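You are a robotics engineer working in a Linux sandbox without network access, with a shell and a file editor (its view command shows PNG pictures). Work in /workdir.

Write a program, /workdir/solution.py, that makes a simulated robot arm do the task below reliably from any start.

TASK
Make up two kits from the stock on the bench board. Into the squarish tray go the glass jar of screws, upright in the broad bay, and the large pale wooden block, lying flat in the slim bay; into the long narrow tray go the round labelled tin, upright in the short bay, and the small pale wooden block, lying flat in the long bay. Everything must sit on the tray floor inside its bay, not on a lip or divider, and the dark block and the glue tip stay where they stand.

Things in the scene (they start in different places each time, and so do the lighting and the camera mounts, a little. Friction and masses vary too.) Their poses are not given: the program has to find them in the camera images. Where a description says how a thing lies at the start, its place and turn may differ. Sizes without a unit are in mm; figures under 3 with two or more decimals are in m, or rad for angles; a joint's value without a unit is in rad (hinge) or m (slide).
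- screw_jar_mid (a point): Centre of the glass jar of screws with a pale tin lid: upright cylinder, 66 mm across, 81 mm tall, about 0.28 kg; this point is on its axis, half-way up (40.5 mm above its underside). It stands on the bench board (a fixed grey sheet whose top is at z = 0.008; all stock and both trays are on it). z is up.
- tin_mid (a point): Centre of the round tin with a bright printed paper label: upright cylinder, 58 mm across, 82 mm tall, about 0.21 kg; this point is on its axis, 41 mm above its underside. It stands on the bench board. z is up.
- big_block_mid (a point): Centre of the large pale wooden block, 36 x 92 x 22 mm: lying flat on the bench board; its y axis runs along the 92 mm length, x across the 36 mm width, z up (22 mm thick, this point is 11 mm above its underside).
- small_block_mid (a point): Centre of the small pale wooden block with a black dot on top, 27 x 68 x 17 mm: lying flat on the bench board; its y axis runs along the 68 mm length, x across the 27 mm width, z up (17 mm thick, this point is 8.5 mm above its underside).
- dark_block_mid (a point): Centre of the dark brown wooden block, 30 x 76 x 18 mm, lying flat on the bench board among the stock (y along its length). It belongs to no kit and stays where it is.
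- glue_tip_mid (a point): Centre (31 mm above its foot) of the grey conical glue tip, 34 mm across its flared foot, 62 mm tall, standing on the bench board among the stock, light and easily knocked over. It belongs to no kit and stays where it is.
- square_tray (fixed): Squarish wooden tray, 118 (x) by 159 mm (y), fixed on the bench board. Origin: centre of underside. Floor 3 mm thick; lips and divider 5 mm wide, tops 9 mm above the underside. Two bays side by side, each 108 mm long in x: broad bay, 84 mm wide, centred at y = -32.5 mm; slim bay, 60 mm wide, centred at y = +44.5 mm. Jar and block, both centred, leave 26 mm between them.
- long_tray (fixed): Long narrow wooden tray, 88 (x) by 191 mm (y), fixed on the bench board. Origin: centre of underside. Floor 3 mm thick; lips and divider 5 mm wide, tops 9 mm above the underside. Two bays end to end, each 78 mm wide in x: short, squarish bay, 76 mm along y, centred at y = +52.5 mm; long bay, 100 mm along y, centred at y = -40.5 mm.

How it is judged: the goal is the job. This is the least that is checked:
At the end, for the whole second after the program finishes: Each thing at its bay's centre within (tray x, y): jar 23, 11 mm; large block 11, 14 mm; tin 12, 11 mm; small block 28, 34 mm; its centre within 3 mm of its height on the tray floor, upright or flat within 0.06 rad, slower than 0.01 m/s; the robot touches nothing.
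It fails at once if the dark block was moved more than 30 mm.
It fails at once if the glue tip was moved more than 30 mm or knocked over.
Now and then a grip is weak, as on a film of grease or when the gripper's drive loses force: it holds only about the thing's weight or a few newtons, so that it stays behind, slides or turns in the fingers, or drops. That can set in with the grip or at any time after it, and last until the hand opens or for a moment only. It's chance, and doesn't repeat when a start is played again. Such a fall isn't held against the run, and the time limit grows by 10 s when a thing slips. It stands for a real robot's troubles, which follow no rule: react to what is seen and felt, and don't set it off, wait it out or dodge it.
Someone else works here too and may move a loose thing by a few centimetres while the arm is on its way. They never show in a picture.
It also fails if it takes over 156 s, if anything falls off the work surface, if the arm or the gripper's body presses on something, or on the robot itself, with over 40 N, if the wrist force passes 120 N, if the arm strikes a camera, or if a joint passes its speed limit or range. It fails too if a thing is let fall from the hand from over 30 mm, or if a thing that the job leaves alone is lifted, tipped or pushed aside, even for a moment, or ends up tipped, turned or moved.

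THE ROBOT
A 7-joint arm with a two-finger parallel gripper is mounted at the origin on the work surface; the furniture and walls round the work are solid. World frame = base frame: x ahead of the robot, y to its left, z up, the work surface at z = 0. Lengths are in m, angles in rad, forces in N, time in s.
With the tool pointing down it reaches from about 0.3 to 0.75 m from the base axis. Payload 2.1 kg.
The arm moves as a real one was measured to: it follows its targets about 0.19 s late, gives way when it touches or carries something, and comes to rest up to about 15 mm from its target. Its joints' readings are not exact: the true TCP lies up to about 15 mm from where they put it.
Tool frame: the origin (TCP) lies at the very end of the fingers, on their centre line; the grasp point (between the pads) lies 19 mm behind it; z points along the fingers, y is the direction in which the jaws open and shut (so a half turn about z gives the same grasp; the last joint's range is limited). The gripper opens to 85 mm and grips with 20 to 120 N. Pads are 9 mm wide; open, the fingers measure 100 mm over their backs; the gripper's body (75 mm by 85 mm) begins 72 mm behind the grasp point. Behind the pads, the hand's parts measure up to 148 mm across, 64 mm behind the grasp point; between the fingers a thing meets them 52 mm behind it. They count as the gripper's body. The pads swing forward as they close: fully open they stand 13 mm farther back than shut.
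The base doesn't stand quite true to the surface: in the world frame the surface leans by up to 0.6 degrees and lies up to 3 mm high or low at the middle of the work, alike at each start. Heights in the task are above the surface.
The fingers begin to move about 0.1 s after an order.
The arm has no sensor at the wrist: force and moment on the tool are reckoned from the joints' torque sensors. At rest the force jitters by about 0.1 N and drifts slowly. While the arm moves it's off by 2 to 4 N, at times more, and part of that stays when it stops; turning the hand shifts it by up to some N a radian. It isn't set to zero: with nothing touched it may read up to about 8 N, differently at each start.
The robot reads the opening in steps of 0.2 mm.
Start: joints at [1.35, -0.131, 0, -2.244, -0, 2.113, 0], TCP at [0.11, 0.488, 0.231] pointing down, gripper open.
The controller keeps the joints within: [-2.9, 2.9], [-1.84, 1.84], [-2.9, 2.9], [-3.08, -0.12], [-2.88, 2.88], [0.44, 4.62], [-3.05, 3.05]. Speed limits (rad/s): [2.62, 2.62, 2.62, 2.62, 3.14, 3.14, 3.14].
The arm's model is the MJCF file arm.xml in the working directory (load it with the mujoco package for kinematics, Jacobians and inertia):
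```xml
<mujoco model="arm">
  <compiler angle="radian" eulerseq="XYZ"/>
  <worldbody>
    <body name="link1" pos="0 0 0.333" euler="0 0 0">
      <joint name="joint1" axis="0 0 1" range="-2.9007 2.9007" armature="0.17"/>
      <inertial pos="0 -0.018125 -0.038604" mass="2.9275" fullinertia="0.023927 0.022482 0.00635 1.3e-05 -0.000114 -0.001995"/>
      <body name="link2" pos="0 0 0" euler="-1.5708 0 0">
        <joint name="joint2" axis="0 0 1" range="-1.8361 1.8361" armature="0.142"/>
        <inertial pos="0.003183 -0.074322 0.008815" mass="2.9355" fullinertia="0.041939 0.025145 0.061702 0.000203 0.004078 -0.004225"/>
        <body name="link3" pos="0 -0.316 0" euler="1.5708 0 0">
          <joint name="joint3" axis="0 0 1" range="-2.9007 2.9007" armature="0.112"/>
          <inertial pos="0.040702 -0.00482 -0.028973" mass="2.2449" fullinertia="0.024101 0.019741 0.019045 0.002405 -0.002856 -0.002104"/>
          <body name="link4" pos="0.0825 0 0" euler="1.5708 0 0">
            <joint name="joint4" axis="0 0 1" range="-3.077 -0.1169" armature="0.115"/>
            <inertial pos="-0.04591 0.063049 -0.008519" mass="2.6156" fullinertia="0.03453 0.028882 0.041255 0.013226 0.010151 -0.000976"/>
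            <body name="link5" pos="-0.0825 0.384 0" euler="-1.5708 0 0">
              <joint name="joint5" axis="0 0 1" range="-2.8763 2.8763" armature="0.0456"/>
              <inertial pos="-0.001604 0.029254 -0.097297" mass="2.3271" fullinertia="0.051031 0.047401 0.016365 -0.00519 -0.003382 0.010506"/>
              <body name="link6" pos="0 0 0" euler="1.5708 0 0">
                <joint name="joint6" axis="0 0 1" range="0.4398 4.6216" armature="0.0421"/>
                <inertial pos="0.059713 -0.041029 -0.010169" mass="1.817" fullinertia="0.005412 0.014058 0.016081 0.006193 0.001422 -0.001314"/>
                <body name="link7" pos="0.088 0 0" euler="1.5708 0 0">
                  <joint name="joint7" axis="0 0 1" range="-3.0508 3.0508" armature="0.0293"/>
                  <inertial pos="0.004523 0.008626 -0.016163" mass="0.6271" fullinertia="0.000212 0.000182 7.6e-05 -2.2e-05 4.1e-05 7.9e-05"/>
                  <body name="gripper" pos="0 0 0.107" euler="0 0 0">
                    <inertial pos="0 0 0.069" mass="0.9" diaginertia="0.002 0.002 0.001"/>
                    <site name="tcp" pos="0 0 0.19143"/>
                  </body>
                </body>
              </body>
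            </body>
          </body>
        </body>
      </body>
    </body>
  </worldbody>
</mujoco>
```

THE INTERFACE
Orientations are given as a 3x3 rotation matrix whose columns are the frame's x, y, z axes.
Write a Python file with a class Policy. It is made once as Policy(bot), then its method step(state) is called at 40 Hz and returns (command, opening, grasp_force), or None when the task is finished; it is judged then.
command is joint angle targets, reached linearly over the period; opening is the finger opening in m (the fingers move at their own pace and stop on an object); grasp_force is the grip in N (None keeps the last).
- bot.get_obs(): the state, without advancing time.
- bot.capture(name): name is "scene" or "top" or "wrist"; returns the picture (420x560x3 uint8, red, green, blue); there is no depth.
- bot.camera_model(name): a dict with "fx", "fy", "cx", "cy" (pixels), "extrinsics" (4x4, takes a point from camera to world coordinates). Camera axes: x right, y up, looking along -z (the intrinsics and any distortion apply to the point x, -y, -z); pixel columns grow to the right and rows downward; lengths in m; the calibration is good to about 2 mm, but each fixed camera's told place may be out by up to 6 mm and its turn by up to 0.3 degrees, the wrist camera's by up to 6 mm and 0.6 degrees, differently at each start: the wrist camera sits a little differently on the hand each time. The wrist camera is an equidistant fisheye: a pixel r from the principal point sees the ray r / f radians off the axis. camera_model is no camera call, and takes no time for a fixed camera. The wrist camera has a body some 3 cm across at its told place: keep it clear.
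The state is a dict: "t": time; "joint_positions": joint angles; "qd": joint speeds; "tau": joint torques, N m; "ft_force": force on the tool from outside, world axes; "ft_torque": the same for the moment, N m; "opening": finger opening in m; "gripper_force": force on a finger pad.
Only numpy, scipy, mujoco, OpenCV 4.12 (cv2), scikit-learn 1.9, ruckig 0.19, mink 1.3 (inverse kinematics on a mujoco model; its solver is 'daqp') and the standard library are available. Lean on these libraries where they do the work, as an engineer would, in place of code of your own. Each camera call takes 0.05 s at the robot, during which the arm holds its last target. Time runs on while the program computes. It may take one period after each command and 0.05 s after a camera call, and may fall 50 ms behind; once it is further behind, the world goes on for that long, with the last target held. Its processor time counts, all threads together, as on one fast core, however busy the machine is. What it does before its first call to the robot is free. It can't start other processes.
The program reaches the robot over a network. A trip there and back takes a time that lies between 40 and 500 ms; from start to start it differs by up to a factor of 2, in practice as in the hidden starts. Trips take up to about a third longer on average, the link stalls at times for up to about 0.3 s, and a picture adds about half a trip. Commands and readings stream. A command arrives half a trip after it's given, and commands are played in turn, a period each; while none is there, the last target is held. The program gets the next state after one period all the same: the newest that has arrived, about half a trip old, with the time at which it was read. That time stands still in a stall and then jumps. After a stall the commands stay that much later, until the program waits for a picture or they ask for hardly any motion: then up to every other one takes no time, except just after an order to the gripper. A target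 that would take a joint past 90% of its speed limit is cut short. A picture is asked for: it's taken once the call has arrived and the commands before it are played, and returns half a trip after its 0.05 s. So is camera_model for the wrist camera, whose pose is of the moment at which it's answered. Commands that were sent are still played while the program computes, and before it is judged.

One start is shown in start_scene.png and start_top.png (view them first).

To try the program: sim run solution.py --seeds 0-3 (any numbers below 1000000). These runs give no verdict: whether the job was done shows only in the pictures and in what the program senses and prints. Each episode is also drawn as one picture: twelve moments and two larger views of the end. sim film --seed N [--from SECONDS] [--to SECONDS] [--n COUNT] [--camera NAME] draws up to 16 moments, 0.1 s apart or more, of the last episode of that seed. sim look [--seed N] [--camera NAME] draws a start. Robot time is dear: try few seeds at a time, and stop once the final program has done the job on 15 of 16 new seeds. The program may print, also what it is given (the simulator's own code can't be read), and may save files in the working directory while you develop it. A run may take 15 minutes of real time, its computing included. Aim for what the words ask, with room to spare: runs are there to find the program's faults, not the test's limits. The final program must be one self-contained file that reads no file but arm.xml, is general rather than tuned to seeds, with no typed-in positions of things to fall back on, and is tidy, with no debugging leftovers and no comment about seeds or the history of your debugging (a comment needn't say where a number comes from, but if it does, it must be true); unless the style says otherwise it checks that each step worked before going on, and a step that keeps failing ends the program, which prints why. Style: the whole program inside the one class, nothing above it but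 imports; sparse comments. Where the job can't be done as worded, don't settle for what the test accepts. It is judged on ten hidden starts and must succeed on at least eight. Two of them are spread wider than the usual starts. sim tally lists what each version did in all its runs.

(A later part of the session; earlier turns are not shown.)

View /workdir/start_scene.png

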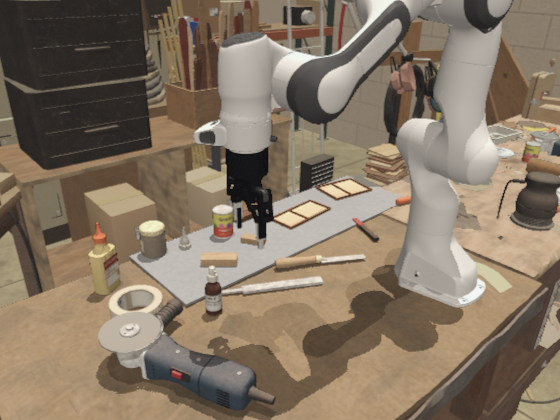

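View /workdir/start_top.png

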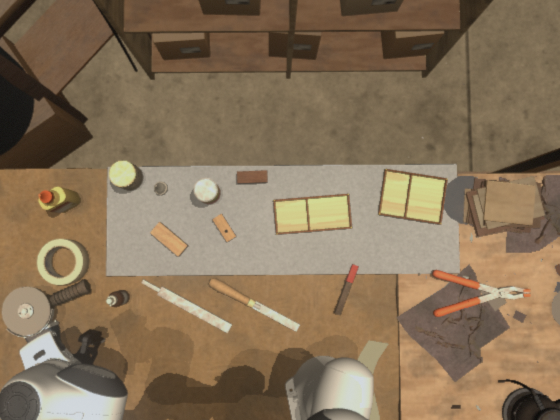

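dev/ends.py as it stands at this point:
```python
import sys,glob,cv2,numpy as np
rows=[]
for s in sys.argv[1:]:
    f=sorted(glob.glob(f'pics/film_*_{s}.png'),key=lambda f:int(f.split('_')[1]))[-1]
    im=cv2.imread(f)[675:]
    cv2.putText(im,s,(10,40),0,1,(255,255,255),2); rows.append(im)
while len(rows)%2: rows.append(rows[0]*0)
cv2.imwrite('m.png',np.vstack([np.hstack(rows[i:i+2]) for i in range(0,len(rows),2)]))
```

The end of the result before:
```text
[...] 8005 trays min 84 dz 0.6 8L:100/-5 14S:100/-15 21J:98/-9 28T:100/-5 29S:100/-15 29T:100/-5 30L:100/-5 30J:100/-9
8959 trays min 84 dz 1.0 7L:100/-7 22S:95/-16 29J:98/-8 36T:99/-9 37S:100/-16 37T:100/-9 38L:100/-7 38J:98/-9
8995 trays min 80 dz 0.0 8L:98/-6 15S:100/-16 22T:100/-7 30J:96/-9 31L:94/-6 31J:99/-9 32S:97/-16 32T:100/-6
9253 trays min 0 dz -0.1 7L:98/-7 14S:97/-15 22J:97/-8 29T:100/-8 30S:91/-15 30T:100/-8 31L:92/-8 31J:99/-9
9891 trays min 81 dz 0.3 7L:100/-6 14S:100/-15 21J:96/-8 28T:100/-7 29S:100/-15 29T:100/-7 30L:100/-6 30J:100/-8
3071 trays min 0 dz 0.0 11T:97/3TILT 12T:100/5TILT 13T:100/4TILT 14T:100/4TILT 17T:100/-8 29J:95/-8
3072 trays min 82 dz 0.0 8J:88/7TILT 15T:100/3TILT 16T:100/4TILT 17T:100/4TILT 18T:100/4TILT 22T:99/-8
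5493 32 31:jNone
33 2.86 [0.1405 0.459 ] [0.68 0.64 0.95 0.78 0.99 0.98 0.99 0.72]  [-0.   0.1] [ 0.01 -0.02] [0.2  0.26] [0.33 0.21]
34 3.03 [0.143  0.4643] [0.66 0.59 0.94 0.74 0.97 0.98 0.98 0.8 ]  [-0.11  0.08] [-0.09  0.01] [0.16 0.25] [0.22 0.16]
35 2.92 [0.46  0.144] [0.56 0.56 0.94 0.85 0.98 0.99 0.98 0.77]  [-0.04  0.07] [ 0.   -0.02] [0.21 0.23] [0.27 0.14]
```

```bash
cd /workdir && head -n -3 dev/tail2.py > dev/tail3.py; cat solution.py dev/tail.py dev/tail3.py > debug.py; echo "VERB=0" >> debug.py; sim run debug.py --seeds 210;  f=$(ls -t dev/log_* | head -1); echo $f; sed -n '/INJECT/,$p' $f | grep -v "  long tray\|  square tray" | head -40; python dev/ends.py 210
```

View /workdir/m.png

```text
seed 210: ran (108.51 s, 3.17 s of it while the program computed)
  peaks (forces smoothed over 0.04 s; joint_speed as a share of its limit): {'wrist_N': 14.52, 'joint_speed': 0.65}; upsets: ['screw_jar was moved 23 mm at 22.3 s']
  printed:
       cal True 0.98 [ -68.     4.9 -171.3] [ -71.4    8.8 -172.3]
       overstep large block 144.3
       grip large block 0 0.036 0.058 yaw 1.84 0.05 gap 25 small block
       lift 38
       overstep large block -6.1
      18.2 s  the large block is in its bay
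       overstep small block 363.1
       grip small block 0 0.027 0.049 yaw 0.48 -1.58 gap 40 large block
      25.1 s  no firm grip on the small block
       lift 38
       overstep small block -14.7
      36.7 s  the small block is in its bay
       overstep jar 345.7
       grip jar 0 0.066 0.085 yaw -1.57 -1.52 gap 59 tin
       lift 38
    INJECT jar [0.013 0.   ]
       overstep jar 5.1
      54.6 s  the jar isn't seen to be seated in its bay
       overstep jar 5.8
       grip jar 0 0.066 0.085 yaw -0.0 0.05 gap 42 large block
       lift 38
       overstep jar -7.4
      69.8 s  the jar is in its bay
       overstep tin 544.5
       grip tin 0 0.058 0.08 yaw 0.39 0.38 gap 48 small block
       lift 38
    INJECT tin [0.    0.014]
       overstep tin 3.4
      87.3 s  the tin isn't seen to be seated in its bay
       overstep tin 3.3
       grip tin 0 0.058 0.08 yaw 1.57 1.56 gap 73 small block
       lift 38
       overstep tin -7.6
     101.6 s  the tin is in its bay
       overstep tin -7.5
       overstep small block -14.3
       overstep jar -8.1
       overstep large block -6.5
     107.0 s  both kits are made up
    tag 3070 friction [[-0.99, -1.45, 0.0, -0.42, 0.0, -0.38, -0.34], [0.98, 0.28, 0.0, 1.98, 0.0, 0.95, 0.45]]
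seed 210 drawn, picture: /workdir/pics/film_49_210.png
1 run
dev/log_3070.txt
INJECT jar [0.013 0.   ]
   52.8 sync [ 0.4506 -0.0459  0.07   -1.5249] err [ 1.8  0.6  9.4 -0.1] F [-1.1 -1.8  6.1] op 62.6 72
   54.6 look#20 at [ 0.454 -0.046  0.118 -1.525] err [3.2 0.1 2.8 0.1] tilt [1. 2.] Fz -0.3 op 83.9 0
         jar [-1.7  0.6  4.4] z 19.4 [0.74, 0.97, 0.95, 0.89, 0.98, 0.98]
   overstep jar 5.1
  54.6 s  the jar isn't seen to be seated in its bay
   56.5 look#21 at [ 0.453 -0.041  0.129 -1.575] err [ 3.   0.6 -0.8  1.2] tilt [0. 2.] Fz -0.3 op 85.0 0
         large block [0.2 0.5 3. ] z 17.9 [0.94, 0.96]
         jar [0.7 0.8 4.7] z 19.5 [0.71, 0.98, 0.98, 0.86, 0.9, 0.97]
   overstep jar 5.8
   59.5 look#22 at [ 0.451 -0.047  0.11  -0.   ] err [ 0.3  0.7  1.4 -0.1] tilt [9. 1.] Fz 1.4 op 85.0 0
         jar [-0.5 -0.3 -0.9] z 18.6 [0.78, 0.98, 0.98, 0.87, 0.98, 0.87]
   61.3 look#23 at [ 0.452 -0.046  0.067  0.   ] err [ 0.5 -0.2 -0.   0.4] tilt [ 5. -1.] Fz 0.8 op 85.0 0
         jar [0.2 0.5 1.4] z 20.0 [0.66, 0.91, 0.96, 0.98, 0.85, 0.74]
   grip jar 0 0.066 0.085 yaw -0.0 0.05 gap 42 large block
   62.3 sync [ 0.4535 -0.0466  0.0681 -0.0002] err [ 1.6 -0.2  1.4 -0.2] F [ 1.1 -1.9  2.6] op 63.5 68
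   lift 38
   63.7 look#24 at [ 0.455 -0.046  0.107 -0.   ] err [1.2 0.3 0.7 0.1] tilt [-0.  1.] Fz -2.6 op 63.5 67
         held [-3.3  0.  48.2] (array([-1.5, -5.3, 48.5]), array([0.02, 0.07])) [0.82, 0.99, 0.93, 0.83, 0.63, 0.98, 0.99, 0.99, 0.85, 0.51, 0.97, 0.59, 0.85, 0.62, 0.6, 0.61]
   65.1 look#25 at [ 0.453 -0.056  0.105  0.046] err [-2.1  0.1 -1.4 -0. ] tilt [-4.  2.] Fz -1.8 op 63.5 67
         held [-1.5 -5.3 48.5] (array([-1.5, -5.3, 48.5]), array([0.02, 0.07])) [0.99]
   66.4 look#26 at [ 0.454 -0.06   0.087  0.046] err [-0.5  0.9 -1.6 -0.2] tilt [0. 0.] Fz -2.1 op 63.5 67
         held [-1.5 -5.3 48.5] (array([-1.5, -5.3, 48.5]), array([0.02, 0.07])) [0.98]
   67.8 sync [ 0.4546 -0.0595  0.0676  0.0467] err [1.9 0.1 8.  0.7] F [-1.1 -0.1  3.7] op 63.5 68
   69.8 look#27 at [ 0.458 -0.059  0.116  0.047] err [3.3 0.1 3.8 0. ] tilt [1. 1.] Fz -0.8 op 83.9 0
         jar [ 0.1 -1.9  3. ] z 17.7 [1.0]
   overstep jar -7.4
  69.8 s  the jar is in its bay
   73.0 look#28 at [0.409 0.371 0.127 0.391] err [-1.6 -1.1  0.5 -1.3] tilt [-0. -6.] Fz 1.4 op 85.0 0
         tin [1.3 1.8 3.5] z 14.8 [0.98]
         dark block [ 2.2  0.4 -0.1] z 11.3 [1.0]
   overstep tin 544.5
   74.4 look#29 at [0.412 0.374 0.105 0.392] err [ 0.2 -0.3 -0.2 -1.1] tilt [ 5. -2.] Fz 1.6 op 79.9 0
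         tin [-0.3  0.3  0.4] z 15.2 [1.0]
   76.0 look#30 at [0.412 0.374 0.066 0.392] err [ 0.8 -0.9  0.2 -0.7] tilt [ 6. -4.] Fz 0.4 op 79.9 0
         tin [-0.3  0.9  0. ] z 15.2 [1.0]
   grip tin 0 0.058 0.08 yaw 0.39 0.38 gap 48 small block
   77.0 sync [0.4125 0.374  0.0665 0.3919] err [ 0.5  0.3  0.8 -0.1] F [ 0.3 -2.3  2.1] op 55.6 65
   lift 38
   78.5 look#31 at [0.413 0.375 0.106 0.391] err [ 0.5  1.1  1.1 -0.4] tilt [ 0. -7.] Fz -2.1 op 55.6 65
```

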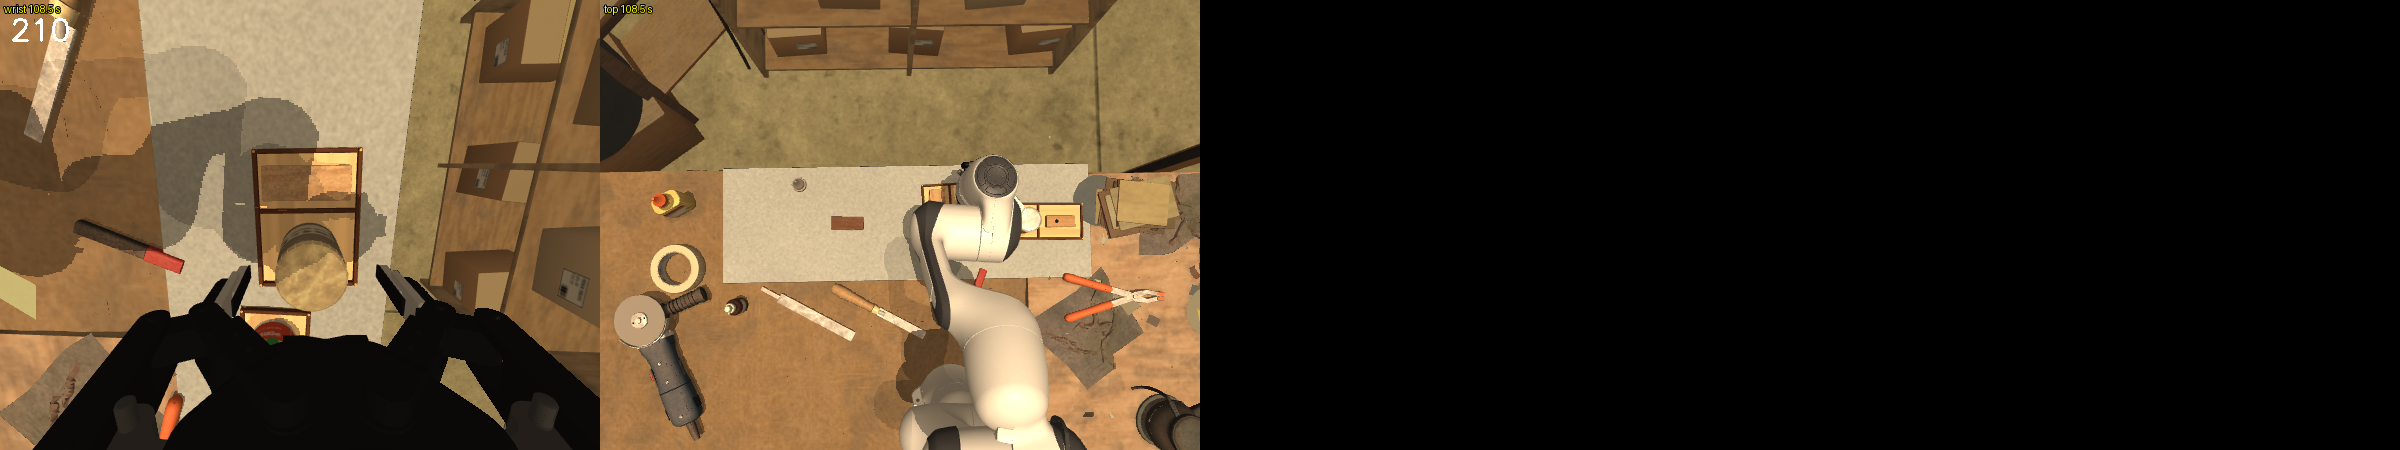

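```bash
cd /workdir && cat > dev/kits.py <<'E'
import sys,re,glob,subprocess,cv2,numpy as np
txt=open(sys.argv[1]).read(); rows=[]
for m in re.finditer(r'seed (\d+): \w+.*?\(([\d.]+) s',txt):
    s,t=m[1],float(m[2]); part=txt[m.start():].split('\nseed')[0]
    ts=[float(x) for x in re.findall(r'([\d.]+) s  the \w+ ?\w* is in its bay',part)]
    t0=ts[min(3,len(ts)-1)]
    o=subprocess.run(f'sim film --seed {s} --from {t0+2.3} --to {t0+2.9} --n 2 --camera wrist',shell=True,capture_output=True,text=True).stdout
    a=cv2.imread(o.split()[-1])[:450,600:]
    f=sorted(glob.glob(f'pics/film_*_{s}.png'),key=lambda f:int(f.split('_')[1]))[-1]; im=cv2.imread(f)[675:]
    z=lambda x: cv2.resize(x[90:330,185:425],None,fx=2,fy=2,interpolation=cv2.INTER_CUBIC)
    row=np.hstack([z(a),z(im[:,:600]),cv2.resize(im[130:330,700:1150],(1080,480))]); cv2.putText(row,s,(10,40),0,1,(255,255,255),2); rows.append(row)
cv2.imwrite('m.png',np.vstack(rows))
E
sim run solution.py --seeds 220-223 2>&1 | tee dev/final_d.txt | grep -v drawn; python dev/kits.py dev/final_d.txt
```

View /workdir/m.png

```text
seed 220: ran (74.34 s, 1.93 s of it while the program computed)
  peaks (forces smoothed over 0.04 s; joint_speed as a share of its limit): {'wrist_N': 13.4, 'joint_speed': 0.65}
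  printed:
      18.2 s  the large block is in its bay
      33.9 s  the small block is in its bay
      49.8 s  the jar is in its bay
      67.4 s  the tin is in its bay
      72.8 s  both kits are made up
seed 221: ran (79.23 s, 1.77 s of it while the program computed)
  peaks (forces smoothed over 0.04 s; joint_speed as a share of its limit): {'wrist_N': 13.2, 'joint_speed': 0.57}; upsets: ['screw_jar was moved 17 mm at 20.4 s']
  printed:
      17.0 s  the large block is in its bay
      33.8 s  the small block is in its bay
      56.1 s  the jar is in its bay
      72.2 s  the tin is in its bay
      77.7 s  both kits are made up
seed 222: ran (86.11 s, 2.36 s of it while the program computed)
  peaks (forces smoothed over 0.04 s; joint_speed as a share of its limit): {'wrist_N': 13.79, 'joint_speed': 0.65}; upsets: ['screw_jar was moved 31 mm at 4.4 s']
  printed:
      12.4 s  no firm grip on the large block
      23.2 s  the large block is in its bay
      41.4 s  the small block is in its bay
      59.8 s  the jar is in its bay
      78.3 s  the tin is in its bay
      84.6 s  both kits are made up
seed 223: ran (80.78 s, 2.02 s of it while the program computed)
  peaks (forces smoothed over 0.04 s; joint_speed as a share of its limit): {'wrist_N': 14.12, 'joint_speed': 0.65}; upsets: ['screw_jar was moved 23 mm at 3.6 s']
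  printed:
      18.6 s  the large block is in its bay
      38.2 s  the small block is in its bay
      55.8 s  the jar is in its bay
      73.0 s  the tin is in its bay
      79.3 s  both kits are made up
4 run
```

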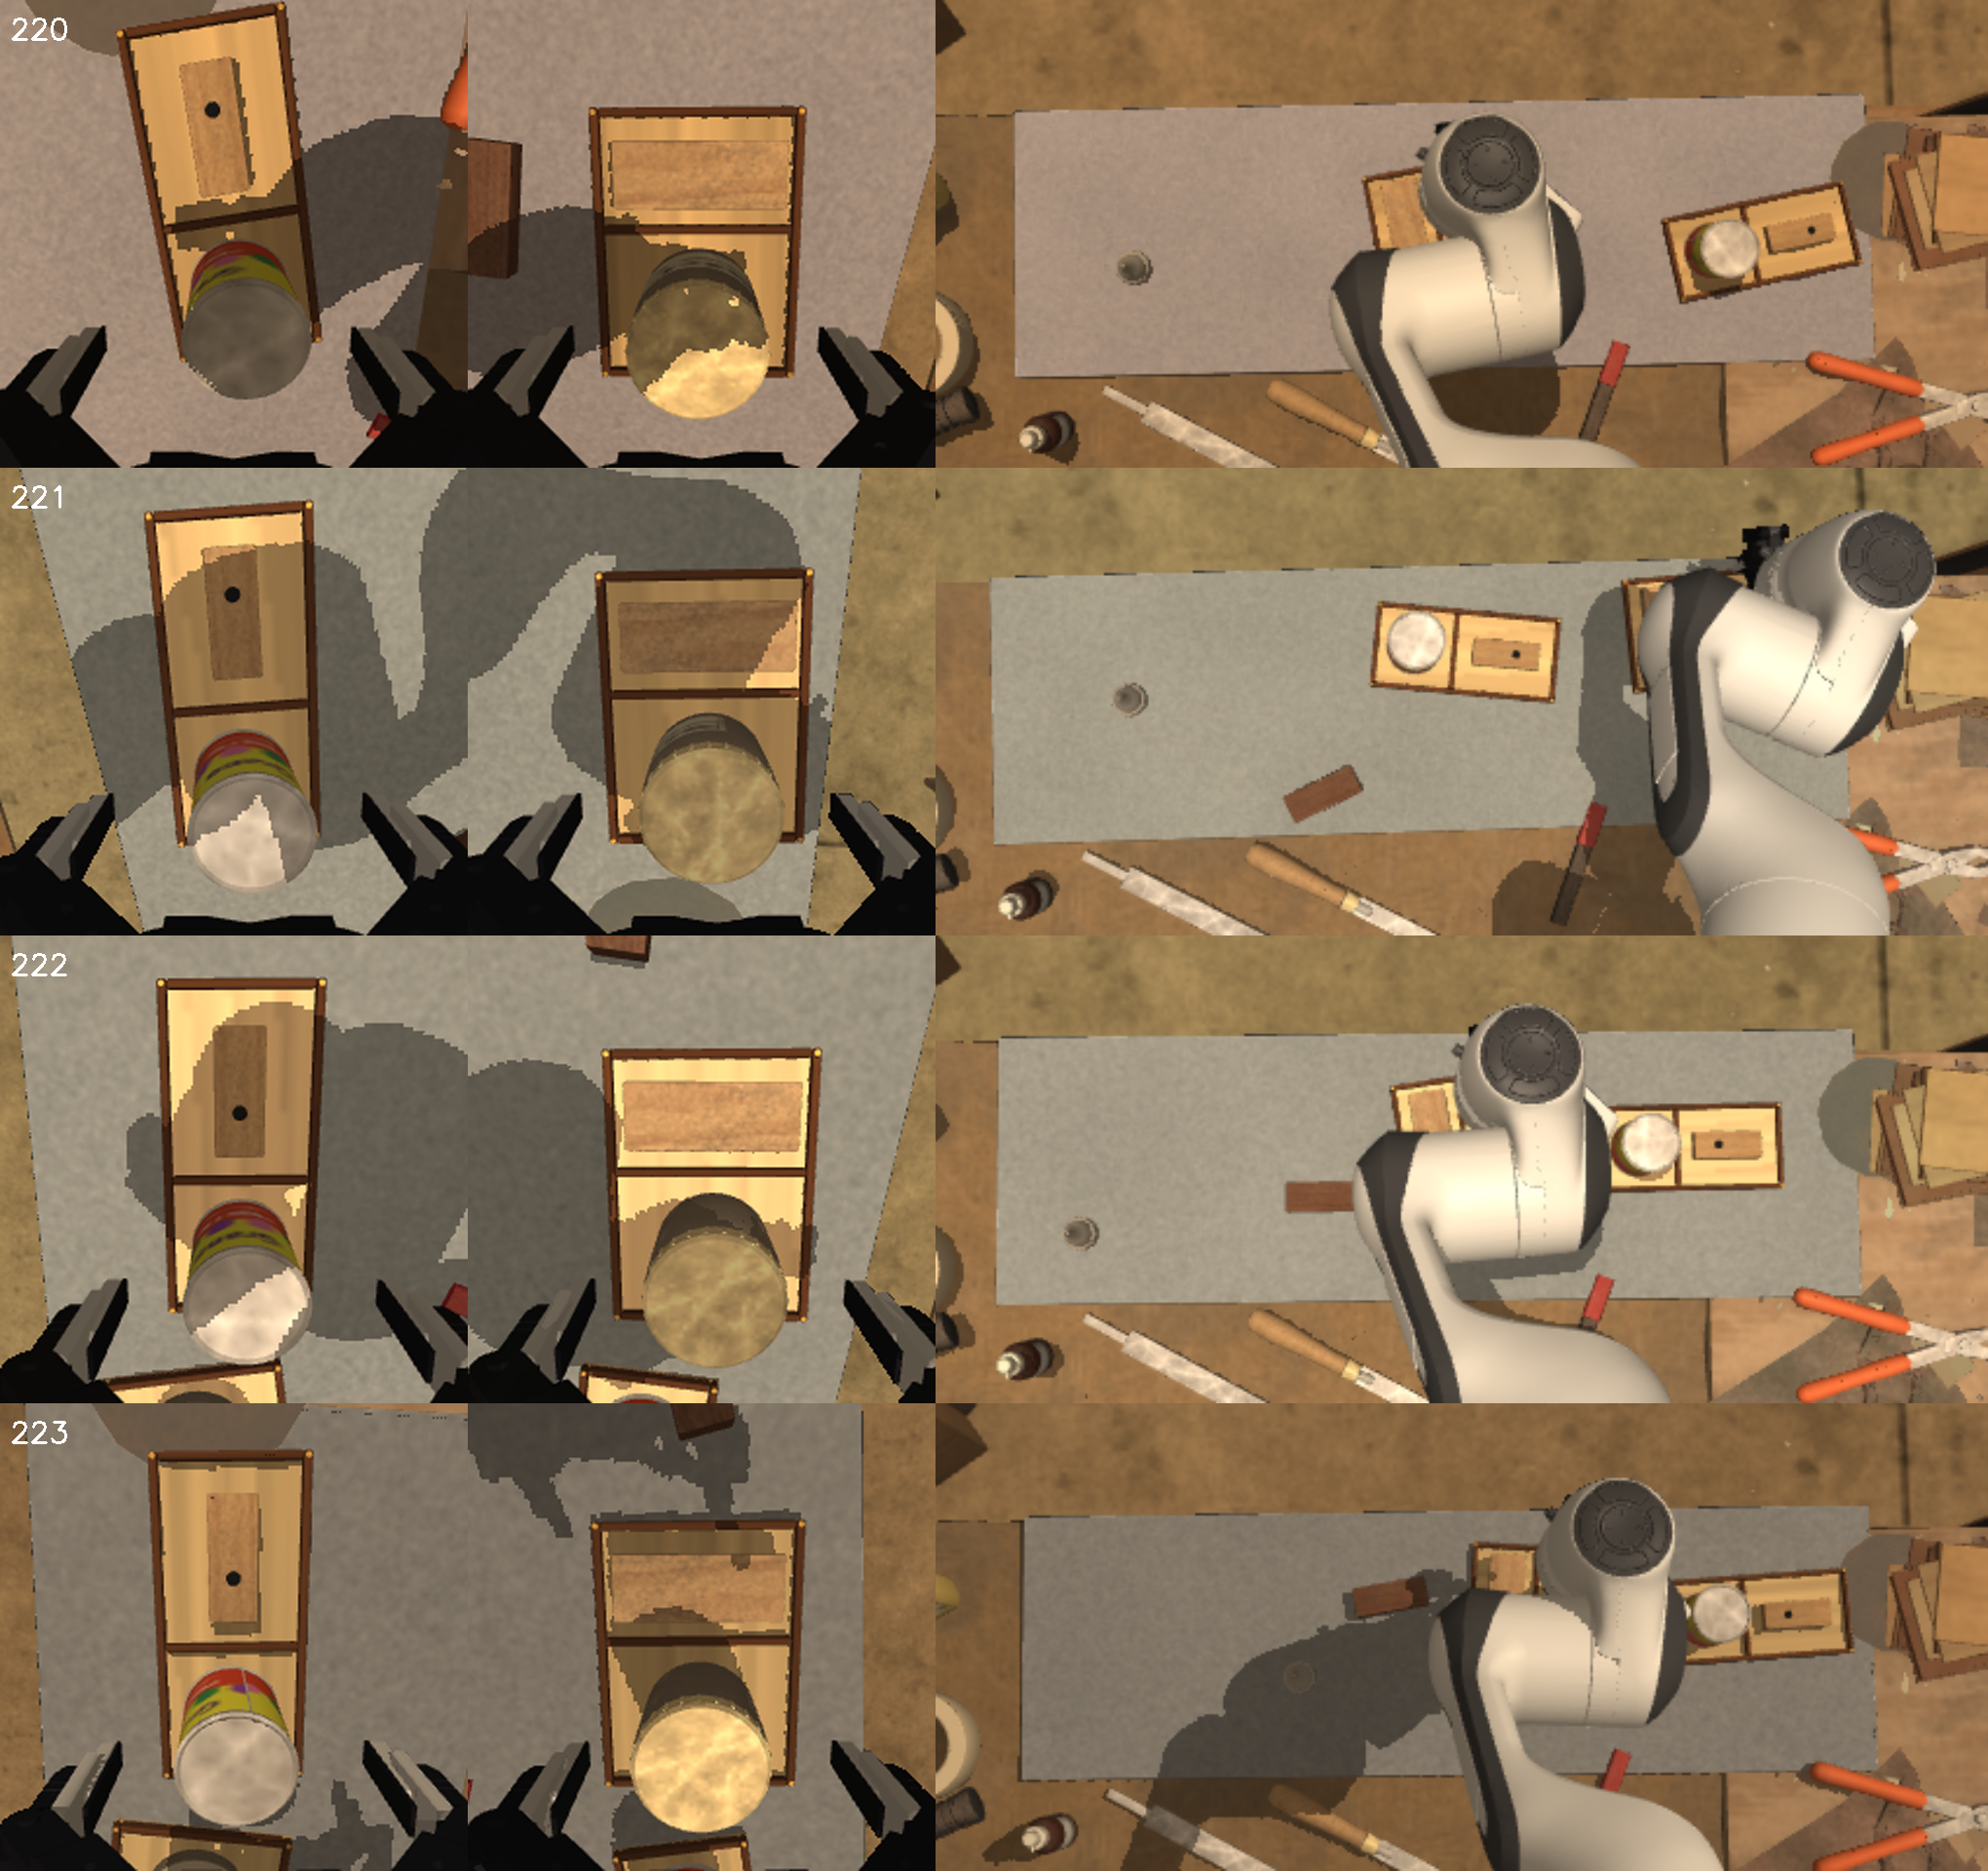

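```bash
cd /workdir && sim run solution.py --seeds 224-227 2>&1 | tee dev/final_e.txt | grep -v drawn; python dev/kits.py dev/final_e.txt
```

View /workdir/m.png

```text
seed 224: ran (82.93 s, 2.02 s of it while the program computed)
  peaks (forces smoothed over 0.04 s; joint_speed as a share of its limit): {'wrist_N': 12.8, 'joint_speed': 0.65}
  printed:
      17.5 s  the large block is in its bay
      24.8 s  no firm grip on the small block
      37.0 s  the small block is in its bay
      56.4 s  the jar is in its bay
      75.0 s  the tin is in its bay
      81.4 s  both kits are made up
seed 225: ran (79.2 s, 1.88 s of it while the program computed)
  peaks (forces smoothed over 0.04 s; joint_speed as a share of its limit): {'wrist_N': 13.58, 'joint_speed': 0.62}; upsets: ['screw_jar was moved 20 mm at 3.8 s']
  printed:
       8.8 s  no firm grip on the large block
      20.4 s  the large block is in its bay
      35.5 s  the small block is in its bay
      54.3 s  the jar is in its bay
      71.1 s  the tin is in its bay
      77.7 s  both kits are made up
seed 226: ran (104.73 s, 2.33 s of it while the program computed)
  peaks (forces smoothed over 0.04 s; joint_speed as a share of its limit): {'wrist_N': 12.9, 'joint_speed': 0.57}; upsets: ['screw_jar was moved 32 mm at 3.7 s']
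  printed:
       4.7 s  the jar is in the way of the large block
      32.5 s  the large block is in its bay
      42.4 s  no firm grip on the small block
      45.1 s  the small block is slipping; putting it back for a fresh grip
      56.6 s  the small block is slipping; putting it back for a fresh grip
      68.4 s  the small block is slipping; putting it back for a fresh grip
      80.2 s  the small block is slipping; putting it back for a fresh grip
      91.8 s  the small block is slipping; putting it back for a fresh grip
     101.2 s  the small block is slipping; putting it back for a fresh grip
    Stopped: the small block couldn't be placed in 6 tries
seed 227: ran (79.1 s, 1.32 s of it while the program computed)
  peaks (forces smoothed over 0.04 s; joint_speed as a share of its limit): {'wrist_N': 15.53, 'joint_speed': 0.65}; upsets: ['screw_jar was moved 24 mm at 5.8 s']
  printed:
      18.3 s  the large block is in its bay
      35.7 s  the small block is in its bay
      53.8 s  the jar is in its bay
      71.3 s  the tin is in its bay
      77.7 s  both kits are made up
4 run
```

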